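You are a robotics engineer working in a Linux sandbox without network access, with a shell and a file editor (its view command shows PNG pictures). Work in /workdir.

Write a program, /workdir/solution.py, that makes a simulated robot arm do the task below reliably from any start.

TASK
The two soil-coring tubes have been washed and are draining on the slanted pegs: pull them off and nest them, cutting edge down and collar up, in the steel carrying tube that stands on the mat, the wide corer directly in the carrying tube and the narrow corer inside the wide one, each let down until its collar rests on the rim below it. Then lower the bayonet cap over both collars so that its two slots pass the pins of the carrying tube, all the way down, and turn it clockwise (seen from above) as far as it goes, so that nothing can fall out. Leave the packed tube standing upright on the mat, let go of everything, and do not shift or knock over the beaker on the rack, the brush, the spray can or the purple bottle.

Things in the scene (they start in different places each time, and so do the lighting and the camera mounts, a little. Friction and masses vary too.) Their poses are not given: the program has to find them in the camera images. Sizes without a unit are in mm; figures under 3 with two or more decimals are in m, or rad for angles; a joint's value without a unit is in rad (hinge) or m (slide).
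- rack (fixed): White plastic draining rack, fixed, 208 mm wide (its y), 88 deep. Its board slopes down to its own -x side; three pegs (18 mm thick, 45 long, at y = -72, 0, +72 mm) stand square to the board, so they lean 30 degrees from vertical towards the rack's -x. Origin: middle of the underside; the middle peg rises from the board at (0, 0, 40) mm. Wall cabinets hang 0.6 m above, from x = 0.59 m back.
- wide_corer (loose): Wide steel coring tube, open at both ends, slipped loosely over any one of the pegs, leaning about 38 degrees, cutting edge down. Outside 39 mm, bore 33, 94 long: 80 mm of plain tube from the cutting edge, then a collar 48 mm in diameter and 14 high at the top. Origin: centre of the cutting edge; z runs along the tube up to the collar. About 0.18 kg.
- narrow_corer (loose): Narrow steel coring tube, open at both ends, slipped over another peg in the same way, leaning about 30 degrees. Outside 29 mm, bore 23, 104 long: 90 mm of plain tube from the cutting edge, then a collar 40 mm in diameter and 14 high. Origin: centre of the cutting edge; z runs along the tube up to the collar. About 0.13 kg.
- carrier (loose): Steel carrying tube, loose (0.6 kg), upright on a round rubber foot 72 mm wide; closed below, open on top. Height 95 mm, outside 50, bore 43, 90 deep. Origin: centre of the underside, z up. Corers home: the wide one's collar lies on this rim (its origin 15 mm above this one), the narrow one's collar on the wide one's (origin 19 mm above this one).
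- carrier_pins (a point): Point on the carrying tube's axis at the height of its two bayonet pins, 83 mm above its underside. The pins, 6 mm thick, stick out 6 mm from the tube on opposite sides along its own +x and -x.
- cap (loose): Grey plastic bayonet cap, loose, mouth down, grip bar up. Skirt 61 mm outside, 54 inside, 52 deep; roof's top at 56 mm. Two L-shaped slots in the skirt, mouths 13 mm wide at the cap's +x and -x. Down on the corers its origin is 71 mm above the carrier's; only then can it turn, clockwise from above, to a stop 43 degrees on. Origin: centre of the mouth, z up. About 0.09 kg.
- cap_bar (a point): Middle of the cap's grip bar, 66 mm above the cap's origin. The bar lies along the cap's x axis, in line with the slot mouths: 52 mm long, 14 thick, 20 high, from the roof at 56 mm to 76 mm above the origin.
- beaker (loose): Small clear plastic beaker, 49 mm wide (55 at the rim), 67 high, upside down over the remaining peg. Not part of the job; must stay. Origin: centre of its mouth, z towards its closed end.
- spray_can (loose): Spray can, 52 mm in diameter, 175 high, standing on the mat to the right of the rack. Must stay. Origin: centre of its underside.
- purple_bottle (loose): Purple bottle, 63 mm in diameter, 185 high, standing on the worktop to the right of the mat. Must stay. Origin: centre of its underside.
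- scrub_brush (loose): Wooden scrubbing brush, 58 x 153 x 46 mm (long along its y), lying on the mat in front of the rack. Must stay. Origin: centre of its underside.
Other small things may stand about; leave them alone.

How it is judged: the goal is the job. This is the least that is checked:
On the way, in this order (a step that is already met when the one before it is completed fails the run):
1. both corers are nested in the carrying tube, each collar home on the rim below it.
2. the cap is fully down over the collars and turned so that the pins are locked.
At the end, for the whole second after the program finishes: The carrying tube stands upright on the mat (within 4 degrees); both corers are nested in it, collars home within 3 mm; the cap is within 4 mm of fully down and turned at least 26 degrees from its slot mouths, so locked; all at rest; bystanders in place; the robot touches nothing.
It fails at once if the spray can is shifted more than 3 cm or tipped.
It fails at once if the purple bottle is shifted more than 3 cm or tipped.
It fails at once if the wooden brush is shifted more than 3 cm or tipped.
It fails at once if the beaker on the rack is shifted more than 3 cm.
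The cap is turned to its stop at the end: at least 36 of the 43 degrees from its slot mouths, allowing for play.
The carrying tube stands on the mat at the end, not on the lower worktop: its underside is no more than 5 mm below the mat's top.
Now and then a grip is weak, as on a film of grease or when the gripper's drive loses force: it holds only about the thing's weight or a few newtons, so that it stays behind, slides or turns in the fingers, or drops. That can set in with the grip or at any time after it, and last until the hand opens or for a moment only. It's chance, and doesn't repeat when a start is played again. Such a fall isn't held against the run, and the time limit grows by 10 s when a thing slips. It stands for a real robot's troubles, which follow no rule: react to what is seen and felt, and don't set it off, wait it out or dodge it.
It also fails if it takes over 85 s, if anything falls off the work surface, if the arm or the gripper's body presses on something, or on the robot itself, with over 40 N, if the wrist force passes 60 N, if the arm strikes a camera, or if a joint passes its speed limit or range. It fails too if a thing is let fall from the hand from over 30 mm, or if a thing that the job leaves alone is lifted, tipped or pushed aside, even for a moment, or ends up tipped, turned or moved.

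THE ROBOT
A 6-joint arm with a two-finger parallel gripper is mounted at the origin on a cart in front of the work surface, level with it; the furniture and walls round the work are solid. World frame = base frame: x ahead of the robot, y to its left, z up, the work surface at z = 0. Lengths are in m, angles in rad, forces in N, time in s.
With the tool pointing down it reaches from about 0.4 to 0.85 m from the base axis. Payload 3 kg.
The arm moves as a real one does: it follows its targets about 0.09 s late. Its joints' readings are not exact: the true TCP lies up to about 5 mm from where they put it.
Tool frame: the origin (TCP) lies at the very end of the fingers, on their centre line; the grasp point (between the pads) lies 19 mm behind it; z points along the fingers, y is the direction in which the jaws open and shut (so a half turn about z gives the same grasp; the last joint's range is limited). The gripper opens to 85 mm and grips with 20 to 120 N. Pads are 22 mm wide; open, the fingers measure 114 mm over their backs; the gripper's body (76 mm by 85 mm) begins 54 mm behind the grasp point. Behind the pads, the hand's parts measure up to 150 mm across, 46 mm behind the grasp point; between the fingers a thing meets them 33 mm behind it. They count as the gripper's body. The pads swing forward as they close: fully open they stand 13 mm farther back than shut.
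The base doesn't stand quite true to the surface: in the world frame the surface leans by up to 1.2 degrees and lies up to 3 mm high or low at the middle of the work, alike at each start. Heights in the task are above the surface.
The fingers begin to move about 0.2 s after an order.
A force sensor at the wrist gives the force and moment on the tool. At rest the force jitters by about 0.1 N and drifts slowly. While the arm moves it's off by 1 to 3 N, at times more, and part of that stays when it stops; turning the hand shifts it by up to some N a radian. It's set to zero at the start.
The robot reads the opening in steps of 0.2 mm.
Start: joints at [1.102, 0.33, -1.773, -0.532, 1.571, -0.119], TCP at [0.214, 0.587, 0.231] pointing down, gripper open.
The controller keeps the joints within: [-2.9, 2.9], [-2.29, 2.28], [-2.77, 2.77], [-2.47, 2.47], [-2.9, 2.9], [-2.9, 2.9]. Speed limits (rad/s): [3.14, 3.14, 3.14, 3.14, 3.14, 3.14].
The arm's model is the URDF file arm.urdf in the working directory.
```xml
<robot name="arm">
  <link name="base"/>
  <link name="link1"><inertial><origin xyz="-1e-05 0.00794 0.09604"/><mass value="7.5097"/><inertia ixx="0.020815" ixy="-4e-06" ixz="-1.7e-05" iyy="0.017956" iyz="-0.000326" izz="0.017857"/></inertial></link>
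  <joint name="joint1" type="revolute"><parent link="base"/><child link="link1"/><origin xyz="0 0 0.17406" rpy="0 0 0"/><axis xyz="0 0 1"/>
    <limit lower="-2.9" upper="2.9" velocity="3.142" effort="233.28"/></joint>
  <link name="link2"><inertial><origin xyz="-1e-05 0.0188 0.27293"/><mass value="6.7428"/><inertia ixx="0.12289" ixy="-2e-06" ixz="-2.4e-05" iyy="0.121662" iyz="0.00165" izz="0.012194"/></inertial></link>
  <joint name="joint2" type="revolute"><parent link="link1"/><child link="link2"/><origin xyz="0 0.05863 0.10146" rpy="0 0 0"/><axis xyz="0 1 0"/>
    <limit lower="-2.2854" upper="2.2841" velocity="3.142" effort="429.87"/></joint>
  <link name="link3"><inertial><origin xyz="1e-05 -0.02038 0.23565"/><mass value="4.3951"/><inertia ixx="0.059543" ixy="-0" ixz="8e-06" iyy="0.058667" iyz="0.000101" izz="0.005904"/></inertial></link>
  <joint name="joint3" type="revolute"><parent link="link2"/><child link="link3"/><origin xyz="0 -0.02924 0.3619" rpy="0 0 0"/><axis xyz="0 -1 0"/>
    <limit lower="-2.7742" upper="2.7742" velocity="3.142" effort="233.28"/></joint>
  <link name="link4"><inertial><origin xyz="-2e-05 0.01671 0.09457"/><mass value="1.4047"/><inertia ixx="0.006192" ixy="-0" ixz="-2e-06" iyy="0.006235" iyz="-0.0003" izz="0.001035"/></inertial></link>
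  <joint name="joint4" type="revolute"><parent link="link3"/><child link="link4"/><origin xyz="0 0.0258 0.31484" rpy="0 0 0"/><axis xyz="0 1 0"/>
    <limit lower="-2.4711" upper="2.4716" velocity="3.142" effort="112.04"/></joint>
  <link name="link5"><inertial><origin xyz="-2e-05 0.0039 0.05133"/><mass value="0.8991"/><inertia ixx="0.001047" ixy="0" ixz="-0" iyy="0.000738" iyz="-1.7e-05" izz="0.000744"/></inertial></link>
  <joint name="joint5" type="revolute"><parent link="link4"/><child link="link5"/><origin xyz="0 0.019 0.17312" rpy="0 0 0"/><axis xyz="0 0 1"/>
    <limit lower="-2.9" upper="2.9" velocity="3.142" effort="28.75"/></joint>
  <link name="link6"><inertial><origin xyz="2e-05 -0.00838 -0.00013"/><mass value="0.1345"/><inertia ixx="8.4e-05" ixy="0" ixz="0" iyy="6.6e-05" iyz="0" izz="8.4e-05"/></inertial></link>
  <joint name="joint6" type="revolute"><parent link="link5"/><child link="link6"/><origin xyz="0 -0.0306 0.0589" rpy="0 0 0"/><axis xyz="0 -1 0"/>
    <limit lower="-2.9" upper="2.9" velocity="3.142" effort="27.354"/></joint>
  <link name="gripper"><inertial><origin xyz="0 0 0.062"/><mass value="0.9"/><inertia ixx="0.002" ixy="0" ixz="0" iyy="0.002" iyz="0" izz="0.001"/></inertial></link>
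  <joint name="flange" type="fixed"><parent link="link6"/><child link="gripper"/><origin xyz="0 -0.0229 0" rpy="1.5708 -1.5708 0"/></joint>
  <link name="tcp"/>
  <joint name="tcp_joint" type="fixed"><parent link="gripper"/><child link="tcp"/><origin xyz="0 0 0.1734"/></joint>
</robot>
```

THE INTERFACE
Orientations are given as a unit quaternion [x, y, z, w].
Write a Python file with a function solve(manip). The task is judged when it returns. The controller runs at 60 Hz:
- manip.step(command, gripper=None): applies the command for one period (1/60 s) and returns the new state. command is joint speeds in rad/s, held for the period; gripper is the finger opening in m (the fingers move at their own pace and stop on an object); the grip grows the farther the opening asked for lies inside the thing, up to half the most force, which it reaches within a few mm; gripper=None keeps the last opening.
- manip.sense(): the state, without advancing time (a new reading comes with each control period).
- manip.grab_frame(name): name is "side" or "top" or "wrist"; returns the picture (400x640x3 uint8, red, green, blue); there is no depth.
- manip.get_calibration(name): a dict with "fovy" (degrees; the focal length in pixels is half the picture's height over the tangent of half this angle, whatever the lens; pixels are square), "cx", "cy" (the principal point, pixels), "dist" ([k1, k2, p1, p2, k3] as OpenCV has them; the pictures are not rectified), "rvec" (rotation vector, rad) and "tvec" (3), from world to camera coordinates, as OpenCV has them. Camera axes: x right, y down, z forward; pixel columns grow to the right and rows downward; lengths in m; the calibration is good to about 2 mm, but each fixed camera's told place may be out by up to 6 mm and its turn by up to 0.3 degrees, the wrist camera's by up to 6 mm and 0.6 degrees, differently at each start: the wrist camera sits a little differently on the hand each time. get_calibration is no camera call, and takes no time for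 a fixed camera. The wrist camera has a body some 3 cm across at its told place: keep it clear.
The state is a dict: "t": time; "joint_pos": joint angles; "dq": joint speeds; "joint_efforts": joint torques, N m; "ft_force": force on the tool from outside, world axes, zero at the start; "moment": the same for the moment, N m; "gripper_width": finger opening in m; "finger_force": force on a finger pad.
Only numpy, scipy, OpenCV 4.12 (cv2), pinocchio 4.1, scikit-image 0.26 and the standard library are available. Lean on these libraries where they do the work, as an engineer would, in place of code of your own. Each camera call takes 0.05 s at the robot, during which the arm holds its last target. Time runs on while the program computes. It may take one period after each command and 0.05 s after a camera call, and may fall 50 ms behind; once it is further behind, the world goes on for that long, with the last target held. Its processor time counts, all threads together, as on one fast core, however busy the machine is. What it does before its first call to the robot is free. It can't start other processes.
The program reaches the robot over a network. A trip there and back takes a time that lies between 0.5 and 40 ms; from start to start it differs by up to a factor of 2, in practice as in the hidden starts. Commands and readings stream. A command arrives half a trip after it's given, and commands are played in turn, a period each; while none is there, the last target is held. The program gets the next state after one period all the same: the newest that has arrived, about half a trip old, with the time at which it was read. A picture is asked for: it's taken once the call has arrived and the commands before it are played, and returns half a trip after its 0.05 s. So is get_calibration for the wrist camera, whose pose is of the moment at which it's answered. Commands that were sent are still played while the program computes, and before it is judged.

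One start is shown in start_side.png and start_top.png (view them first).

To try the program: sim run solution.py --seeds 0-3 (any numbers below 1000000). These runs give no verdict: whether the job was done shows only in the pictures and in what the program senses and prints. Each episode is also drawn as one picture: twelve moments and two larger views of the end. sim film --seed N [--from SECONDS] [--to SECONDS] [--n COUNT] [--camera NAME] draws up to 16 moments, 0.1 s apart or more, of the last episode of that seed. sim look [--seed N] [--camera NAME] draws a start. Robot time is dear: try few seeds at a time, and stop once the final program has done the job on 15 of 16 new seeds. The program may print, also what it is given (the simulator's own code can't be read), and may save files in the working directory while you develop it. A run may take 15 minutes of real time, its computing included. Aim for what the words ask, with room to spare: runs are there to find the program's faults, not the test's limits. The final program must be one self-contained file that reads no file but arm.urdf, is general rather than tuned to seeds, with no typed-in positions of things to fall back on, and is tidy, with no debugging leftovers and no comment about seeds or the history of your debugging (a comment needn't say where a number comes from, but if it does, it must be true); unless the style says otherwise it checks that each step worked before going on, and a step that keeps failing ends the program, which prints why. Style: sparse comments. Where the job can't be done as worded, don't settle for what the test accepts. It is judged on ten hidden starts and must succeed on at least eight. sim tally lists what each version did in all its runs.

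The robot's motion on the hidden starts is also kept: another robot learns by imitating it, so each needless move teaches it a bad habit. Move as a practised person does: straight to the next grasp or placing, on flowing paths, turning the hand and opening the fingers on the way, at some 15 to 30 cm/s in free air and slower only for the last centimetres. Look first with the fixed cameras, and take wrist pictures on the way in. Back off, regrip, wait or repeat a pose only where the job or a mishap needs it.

View /workdir/start_side.png

View /workdir/start_top.png

```bash
cd /workdir; ls -la; sim --help; sim run --help; sim look --help; sim film --help; nproc; python -V
```

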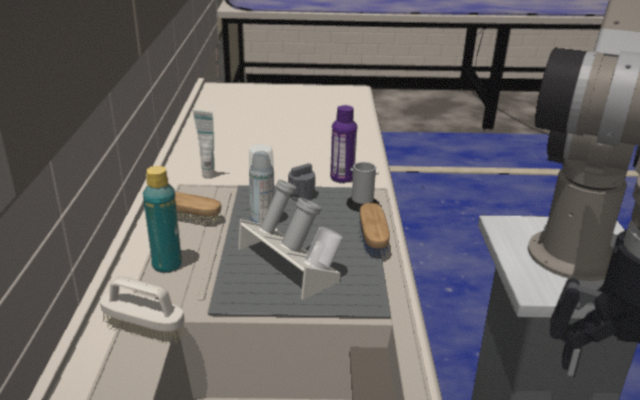

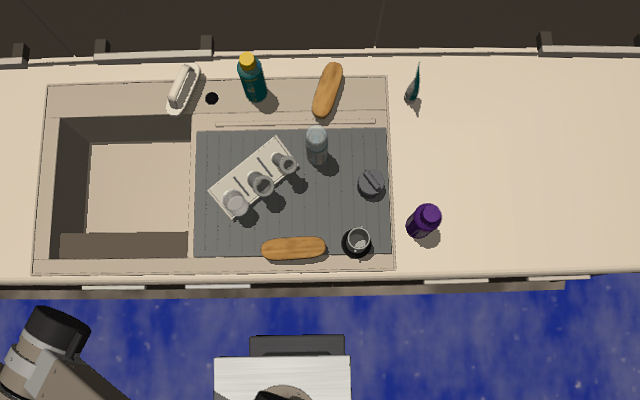

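```text
total 652
drwxr-xr-x  3 agent agent   4096 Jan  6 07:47 .
drwxr-xr-x 23 root  root    4096 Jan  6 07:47 ..
-rw-r--r--  1 agent agent   3056 Jan  1  1970 arm.urdf
drwxr-xr-x  2 agent agent   4096 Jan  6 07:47 pics
-rw-r--r--  1 agent agent 376489 Jan  1  1970 start_side.png
-rw-r--r--  1 agent agent 272572 Jan  1  1970 start_top.png
usage: sim [-h] {run,look,film,tally} ...

positional arguments:
  {run,look,film,tally}

options:
  -h, --help            show this help message and exit
usage: sim run [-h] [--seeds SEEDS] [--film] program

positional arguments:
  program

options:
  -h, --help     show this help message and exit
  --seeds SEEDS
  --film
usage: sim look [-h] [--seed SEED] [--camera CAMERA]

options:
  -h, --help       show this help message and exit
  --seed SEED
  --camera CAMERA
usage: sim film [-h] [--seed SEED] [--from START] [--to STOP] [--n N]
                [--camera CAMERA]

options:
  -h, --help       show this help message and exit
  --seed SEED
  --from START
  --to STOP
  --n N
  --camera CAMERA
4
Python 3.13.15
```

```bash
cd /workdir; sim look --seed 1; sim look --seed 2 --camera top; sim look --seed 2 --camera wrist; ls -la pics; sim tally; python -c "import matplotlib" ; pip list 2>/dev/null
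```

```text
picture: /workdir/pics/look_1.png
picture: /workdir/pics/look_2.png
picture: /workdir/pics/look_3.png
total 904
drwxr-xr-x 2 agent agent   4096 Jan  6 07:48 .
drwxr-xr-x 3 agent agent   4096 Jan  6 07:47 ..
-rw-r--r-- 1 agent agent 370665 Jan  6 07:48 look_1.png
-rw-r--r-- 1 agent agent 278331 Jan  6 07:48 look_2.png
-rw-r--r-- 1 agent agent 262476 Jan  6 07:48 look_3.png
no runs yet
Traceback (most recent call last):
  File "<string>", line 1, in <module>
    import matplotlib
ModuleNotFoundError: No module named 'matplotlib'
```

View /workdir/pics/look_1.png

View /workdir/pics/look_2.png

View /workdir/pics/look_3.png

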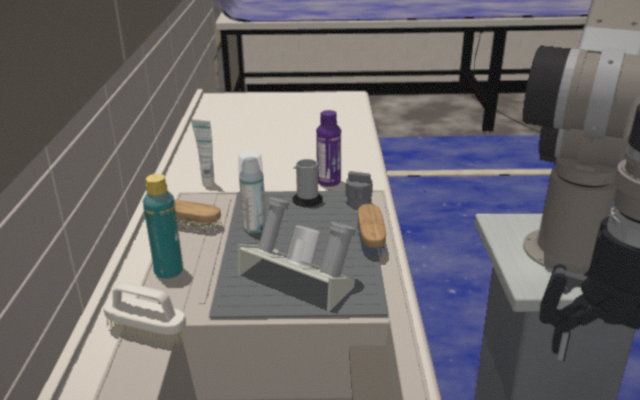

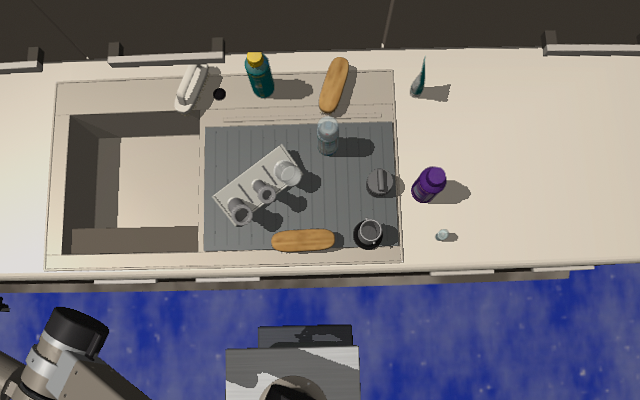

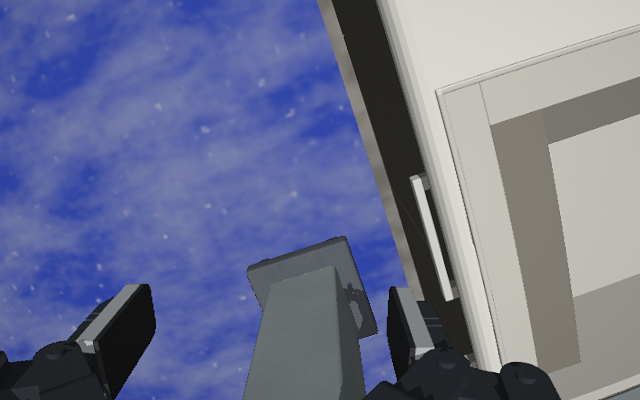

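```bash
cd /workdir; mkdir -p data dev; cat > dev/grab.py <<'E'
import numpy as np, pickle, time, os
def solve(manip):
    d={}
    s=manip.sense()
    for n in ("side","top","wrist"):
        d[n]=manip.grab_frame(n); d[n+"_cal"]=manip.get_calibration(n)
        print(n, d[n+"_cal"], manip.sense()["t"])
    d["s"]=s; print(s)
    k=len([f for f in os.listdir("/workdir/data") if f.startswith("st")])
    pickle.dump(d,open("/workdir/data/st%02d.pkl"%k,"wb"))
E
sim run dev/grab.py --seeds 0-1; ls data
```

```text
seed 0: ran (1.57 s)
  peaks (forces smoothed over 0.04 s; joint_speed as a share of its limit): {'wrist_N': 0.03, 'joint_speed': 0.0}
  printed:
    side {'fovy': 35.106562381766146, 'cx': 318.43870273964814, 'cy': 198.36032832199146, 'dist': array([0.05973452, 0.        , 0.        , 0.        , 0.        ]), 'rvec': array([ 0.00486705, -2.67455219,  1.63938396]), 'tvec': array([0.50676448, 0.11782178, 1.27620873])} 0.0667
    top {'fovy': 38.521466436451426, 'cx': 322.74519932421447, 'cy': 193.63298273806336, 'dist': array([-0.11088281,  0.        ,  0.        ,  0.        ,  0.        ]), 'rvec': array([ 2.12751868, -2.12193074,  0.19693832]), 'tvec': array([-0.07328648,  0.531785  ,  1.29777777])} 0.15
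    wrist {'fovy': 51.53962462672405, 'cx': 320.8928165625254, 'cy': 202.2614698931119, 'dist': array([-0.10409207,  0.        ,  0.        ,  0.        ,  0.        ]), 'rvec': array([-2.80007415,  0.49412043,  0.07515976]), 'tvec': array([-0.01965969,  0.55774756,  0.56481966])} 0.2583
    {'t': 0.0, 'joint_pos': array([ 1.10216629,  0.33038408, -1.77327852, -0.5316706 ,  1.57080102,
           -0.11900382]), 'dq': array([ 0.00090663, -0.00042912, -0.00172706, -0.00082189, -0.00157404,
            0.00018761]), 'joint_efforts': array([-3.80210762e-01, -4.93976883e+01,  2.81077697e+01, -5.65098360e+00,
           -6.82655382e-03,  3.39708614e-03]), 'ft_force': array([0., 0., 0.]), 'moment': array([-4.05021894e-05, -5.69878744e-04,  3.44725579e-04]), 'finger_force': 0.0, 'gripper_width': 0.085434}
seed 1: ran (1.57 s)
  peaks (forces smoothed over 0.04 s; joint_speed as a share of its limit): {'wrist_N': 0.03, 'joint_speed': 0.0}
  printed:
    side {'fovy': 35.106562381766146, 'cx': 318.43870273964814, 'cy': 198.36032832199146, 'dist': array([0.05973452, 0.        , 0.        , 0.        , 0.        ]), 'rvec': array([ 0.01216427,  2.68640422, -1.61422412]), 'tvec': array([0.50432808, 0.11170677, 1.30137261])} 0.0667
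    top {'fovy': 38.521466436451426, 'cx': 322.74519932421447, 'cy': 193.63298273806336, 'dist': array([-0.11088281,  0.        ,  0.        ,  0.        ,  0.        ]), 'rvec': array([ 2.1191458 , -2.15954836,  0.17518366]), 'tvec': array([-0.0795633 ,  0.50057772,  1.30561782])} 0.15
    wrist {'fovy': 51.53962462672405, 'cx': 320.8928165625254, 'cy': 202.2614698931119, 'dist': array([-0.10409207,  0.        ,  0.        ,  0.        ,  0.        ]), 'rvec': array([-2.80007415,  0.49412043,  0.07515976]), 'tvec': array([-0.01966095,  0.55774682,  0.56482201])} 0.2583
    {'t': 0.0, 'joint_pos': array([ 1.10216812,  0.33038576, -1.77328108, -0.53167242,  1.57080154,
           -0.11899897]), 'dq': array([-0.0001497 ,  0.00031552, -0.00150176, -0.00024972,  0.00136538,
            0.00152045]), 'joint_efforts': array([-3.78328743e-01, -4.94090689e+01,  2.81120651e+01, -5.64969474e+00,
            2.76379388e-03,  8.00751688e-03]), 'ft_force': array([0., 0., 0.]), 'moment': array([0.00660522, 0.00440323, 0.00248892]), 'finger_force': 0.0, 'gripper_width': 0.085434}
2 run
st00.pkl
st01.pkl
```

```bash
cd /workdir; sed -i '/print/d; s/^    d\["s"\].*//' dev/grab.py; cat dev/grab.py; sim run dev/grab.py --seeds 2-13 | grep -c ran; ls data
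cat > dev/k.py <<'E'
import numpy as np, pinocchio as pin, cv2, pickle
np.set_printoptions(precision=4,suppress=True)
m=pin.buildModelFromUrdf("arm.urdf"); d=m.createData(); f=m.getFrameId("tcp")
D=pickle.load(open("data/st00.pkl","rb"))
pin.framesForwardKinematics(m,d,D["s"]["joint_pos"]); T=d.oMf[f].homogeneous; print(T)
def pose(c):
    R=cv2.Rodrigues(c["rvec"])[0]; M=np.eye(4); M[:3,:3]=R.T; M[:3,3]=-R.T@c["tvec"]; return M
print(np.linalg.inv(T)@pose(D["wrist_cal"]))
print(pose(D["top_cal"]));print(pose(D["side_cal"]))
ims=[];ims2=[]
for i in range(12):
    D=pickle.load(open("data/st%02d.pkl"%i,"rb"))
    ims.append(cv2.resize(D["top"][100:280,180:460],None,fx=2,fy=2,interpolation=cv2.INTER_CUBIC))
    ims2.append(cv2.resize(D["side"][120:330,190:420],None,fx=2,fy=2,interpolation=cv2.INTER_CUBIC))
cv2.imwrite("pics/t.png",np.vstack([np.hstack(ims[i:i+3]) for i in range(0,12,3)])[...,::-1])
cv2.imwrite("pics/s.png",np.vstack([np.hstack(ims2[i:i+4]) for i in range(0,12,4)])[...,::-1])
E
python dev/k.py
```

View /workdir/pics/t.png

View /workdir/pics/s.png

```text
import numpy as np, pickle, time, os
def solve(manip):
    d={}
    s=manip.sense()
    for n in ("side","top","wrist"):
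        d[n]=manip.grab_frame(n); d[n+"_cal"]=manip.get_calibration(n)
    k=len([f for f in os.listdir("/workdir/data") if f.startswith("st")])
    pickle.dump(d,open("/workdir/data/st%02d.pkl"%k,"wb"))
12
st00.pkl
st01.pkl
st02.pkl
st03.pkl
st04.pkl
st05.pkl
st06.pkl
st07.pkl
st08.pkl
st09.pkl
st10.pkl
st11.pkl
st12.pkl
st13.pkl
[[ 0.3426  0.9395 -0.0005  0.214 ]
 [ 0.9395 -0.3426 -0.0011  0.587 ]
 [-0.0012 -0.0002 -1.      0.2307]
 [ 0.      0.      0.      1.    ]]
[[ 0.0003 -0.9551 -0.2962  0.0755]
 [ 1.      0.0002  0.0002  0.0195]
 [-0.0001 -0.2962  0.9551 -0.1428]
 [ 0.      0.      0.      1.    ]]
[[-0.019  -0.987   0.1594  0.2844]
 [-0.9998  0.0185 -0.0047 -0.0826]
 [ 0.0017 -0.1595 -0.9872  1.3689]
 [ 0.      0.      0.      1.    ]]
[[-0.9999  0.0028 -0.0104  0.5175]
 [ 0.0105  0.4694 -0.8829  1.0913]
 [ 0.0024 -0.883  -0.4694  0.7083]
 [ 0.      0.      0.      1.    ]]
```

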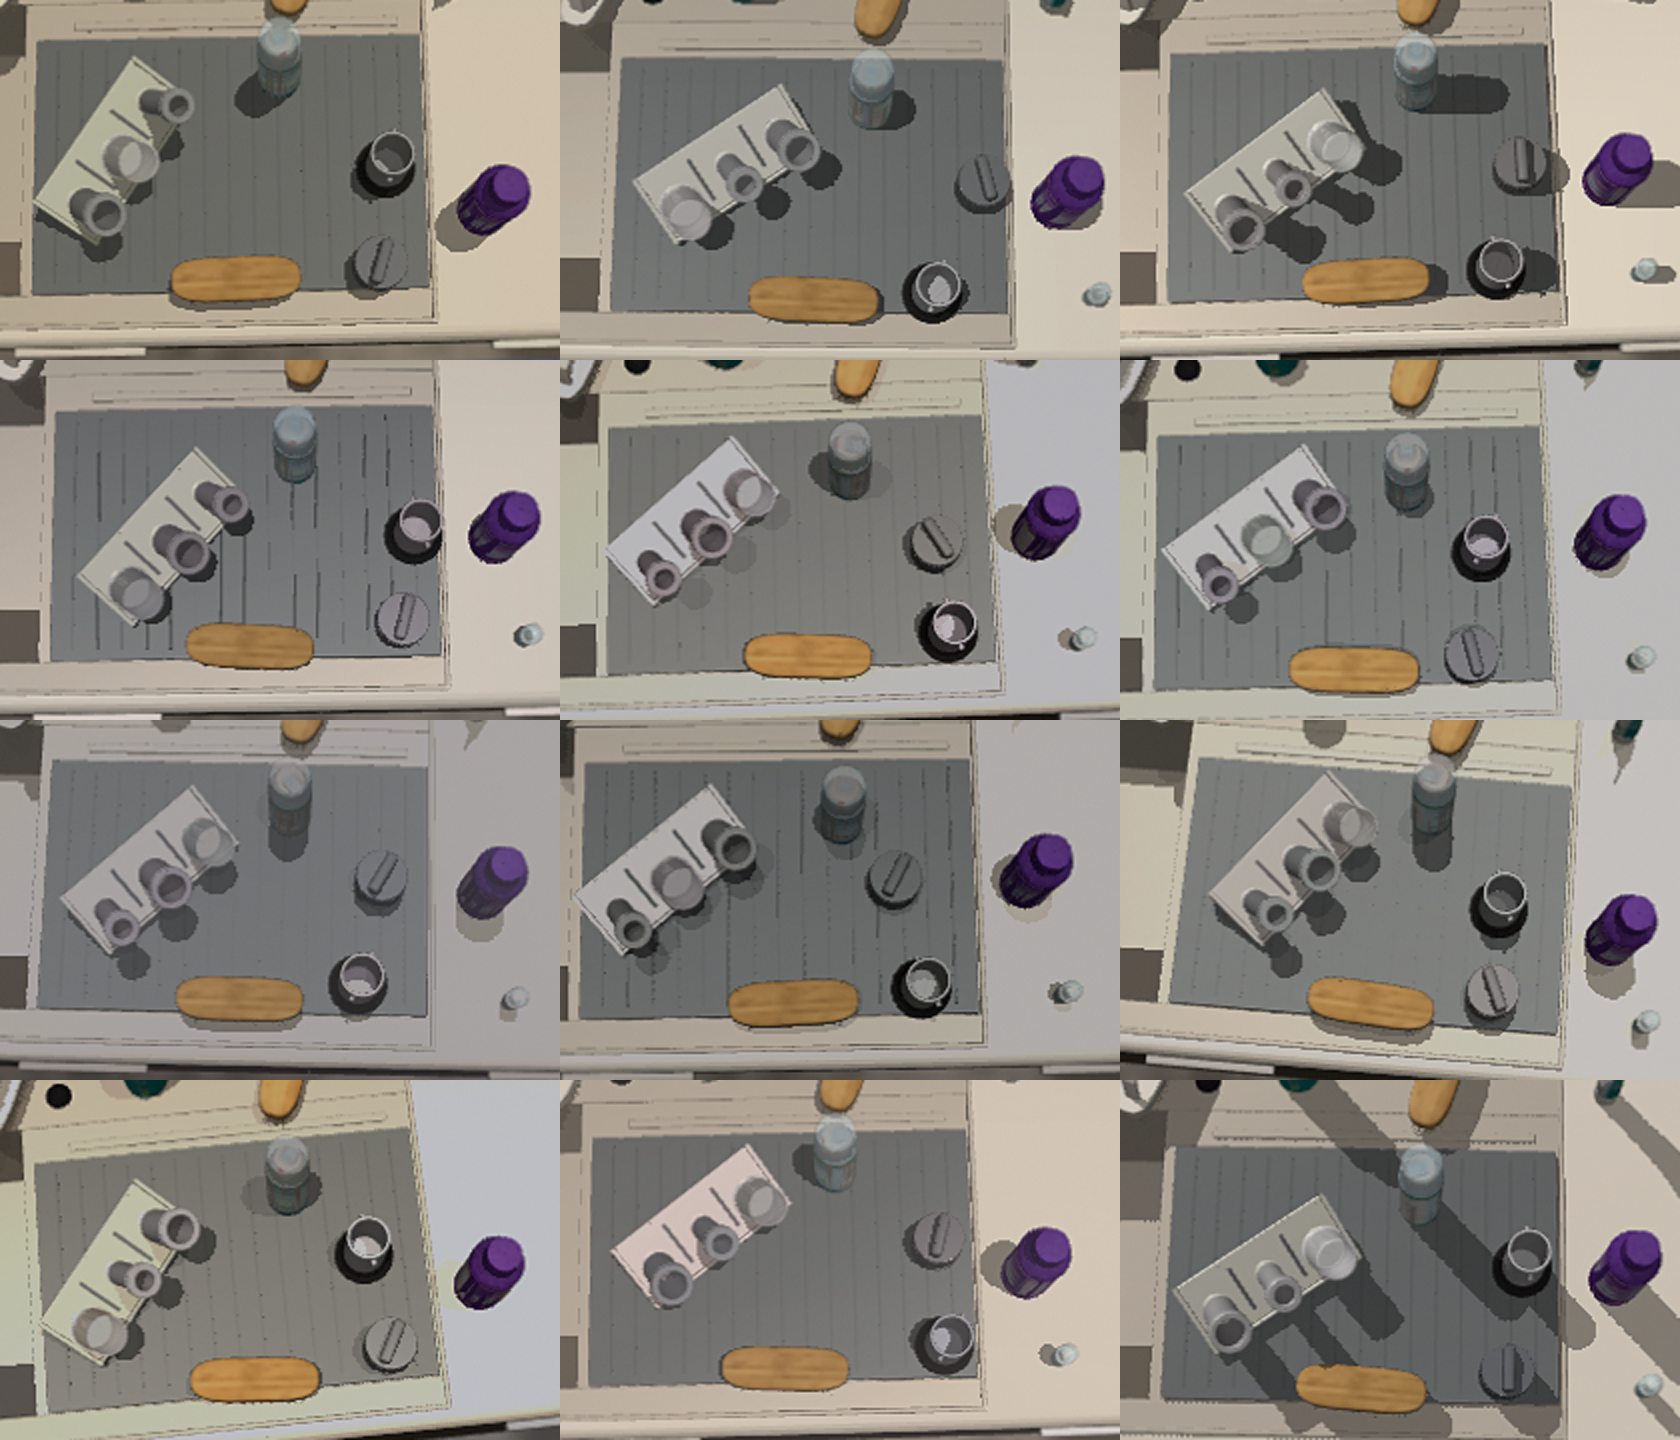

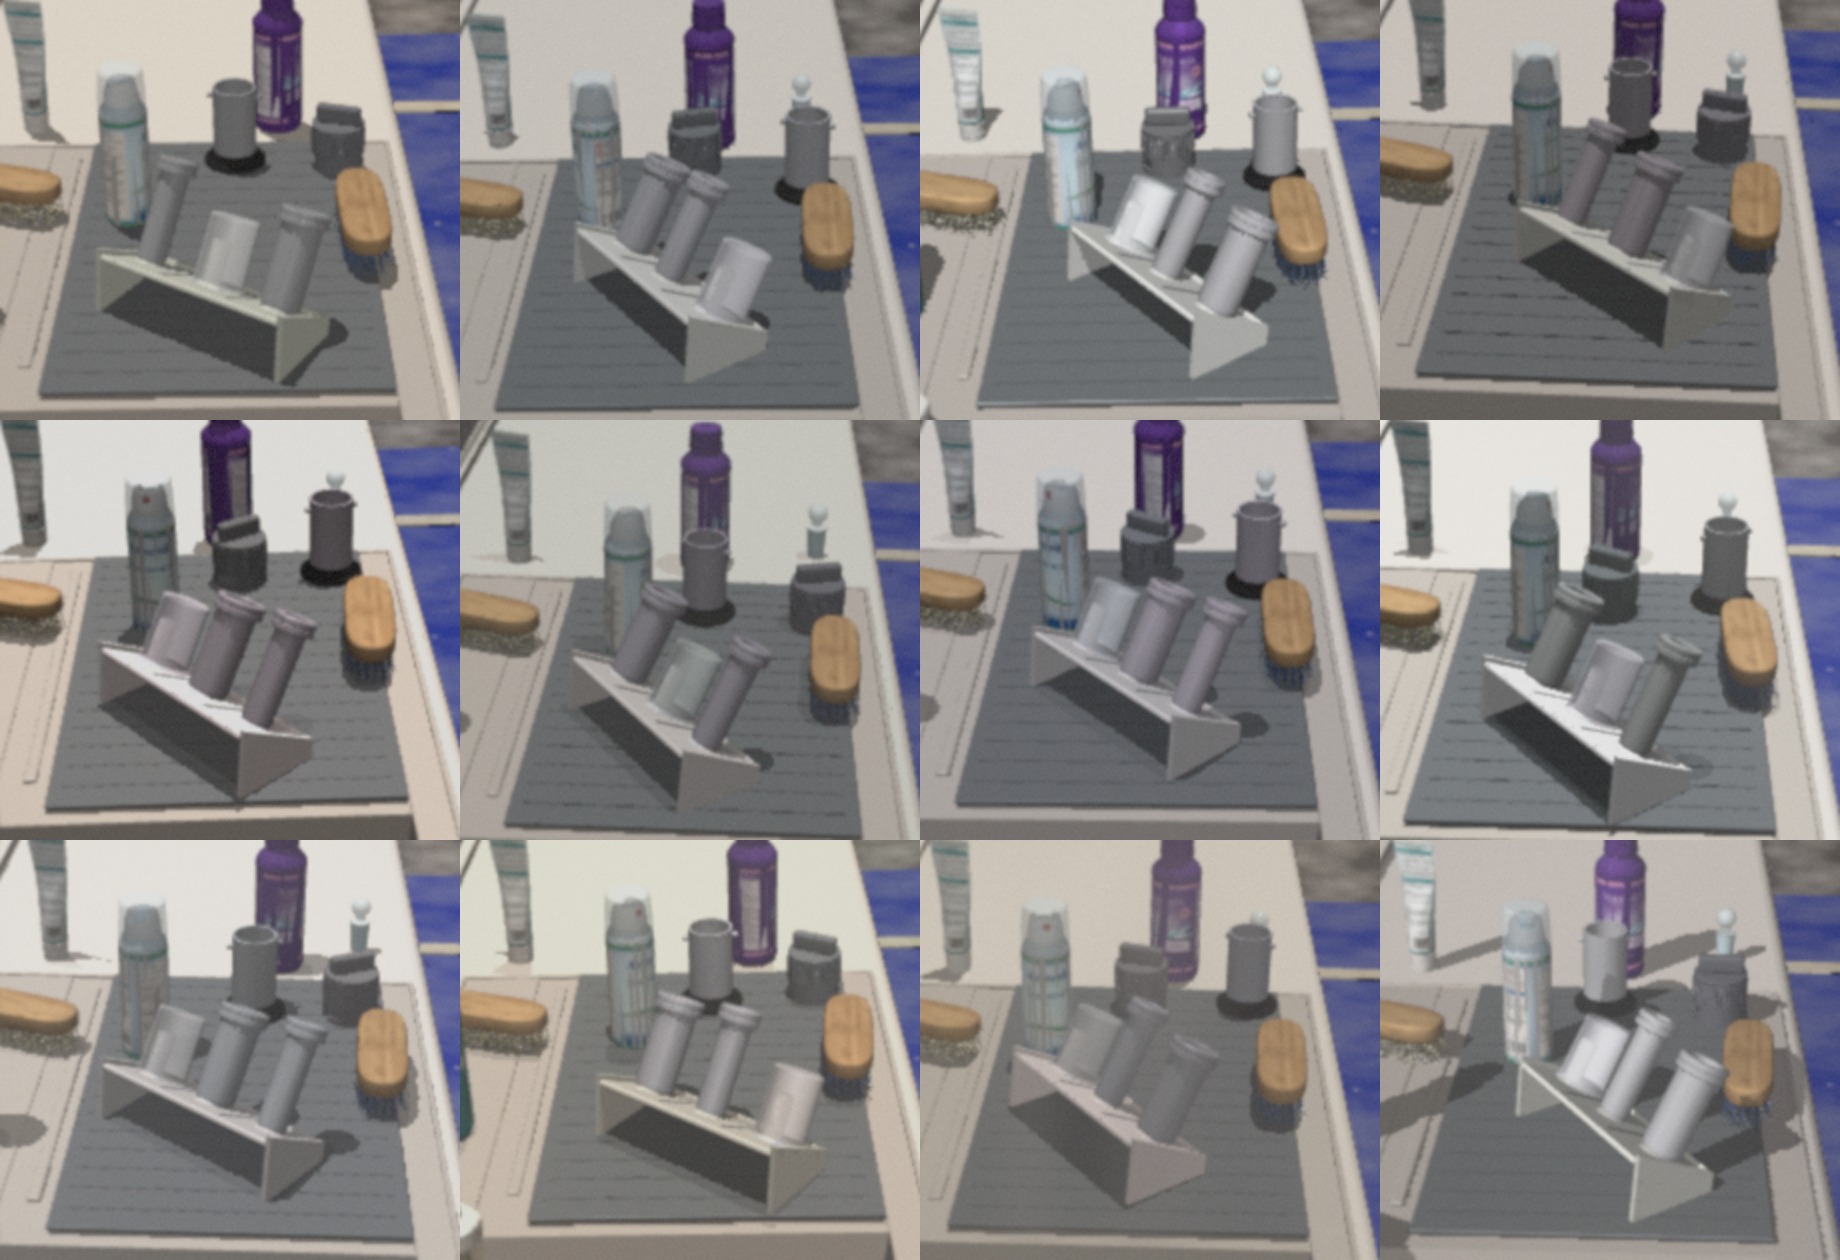

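```bash
cd /workdir; cat > dev/o.py <<'E'
import numpy as np, cv2, pickle
def ortho(img,c,z,res=0.001):
    f=200/np.tan(np.radians(c["fovy"])/2); K=np.array([[f,0,c["cx"]],[0,f,c["cy"]],[0,0,1]])
    X,Y=np.meshgrid(np.arange(0.75,0.3,-res),np.arange(0.25,-0.4,-res),indexing="ij")
    uv=cv2.projectPoints(np.c_[X.ravel(),Y.ravel(),np.full(X.size,z)],c["rvec"],c["tvec"],K,c["dist"])[0].reshape(*X.shape,2).astype(np.float32)
    o=cv2.remap(img,uv,None,cv2.INTER_CUBIC)
    for i in range(50,450,100): o[i,::4]=(255,0,0)
    for i in range(50,650,100): o[::4,i]=(255,0,0)
    return o
ims=[]
for i in [0,1,3,9,12,13]:
    D=pickle.load(open("data/st%02d.pkl"%i,"rb")); ims.append(ortho(D["top"],D["top_cal"],0.04))
cv2.imwrite("pics/t.png",np.vstack([np.hstack(ims[i:i+2]) for i in range(0,6,2)])[...,::-1])
D=pickle.load(open("data/st01.pkl","rb"))
cv2.imwrite("pics/s.png",np.hstack([cv2.resize(D["top"][120:270,210:420],None,fx=5,fy=5,interpolation=cv2.INTER_NEAREST),cv2.resize(D["side"][160:310,230:400],None,fx=5,fy=5,interpolation=cv2.INTER_NEAREST)])[...,::-1])
E
python dev/o.py
```

View /workdir/pics/t.png

View /workdir/pics/s.png

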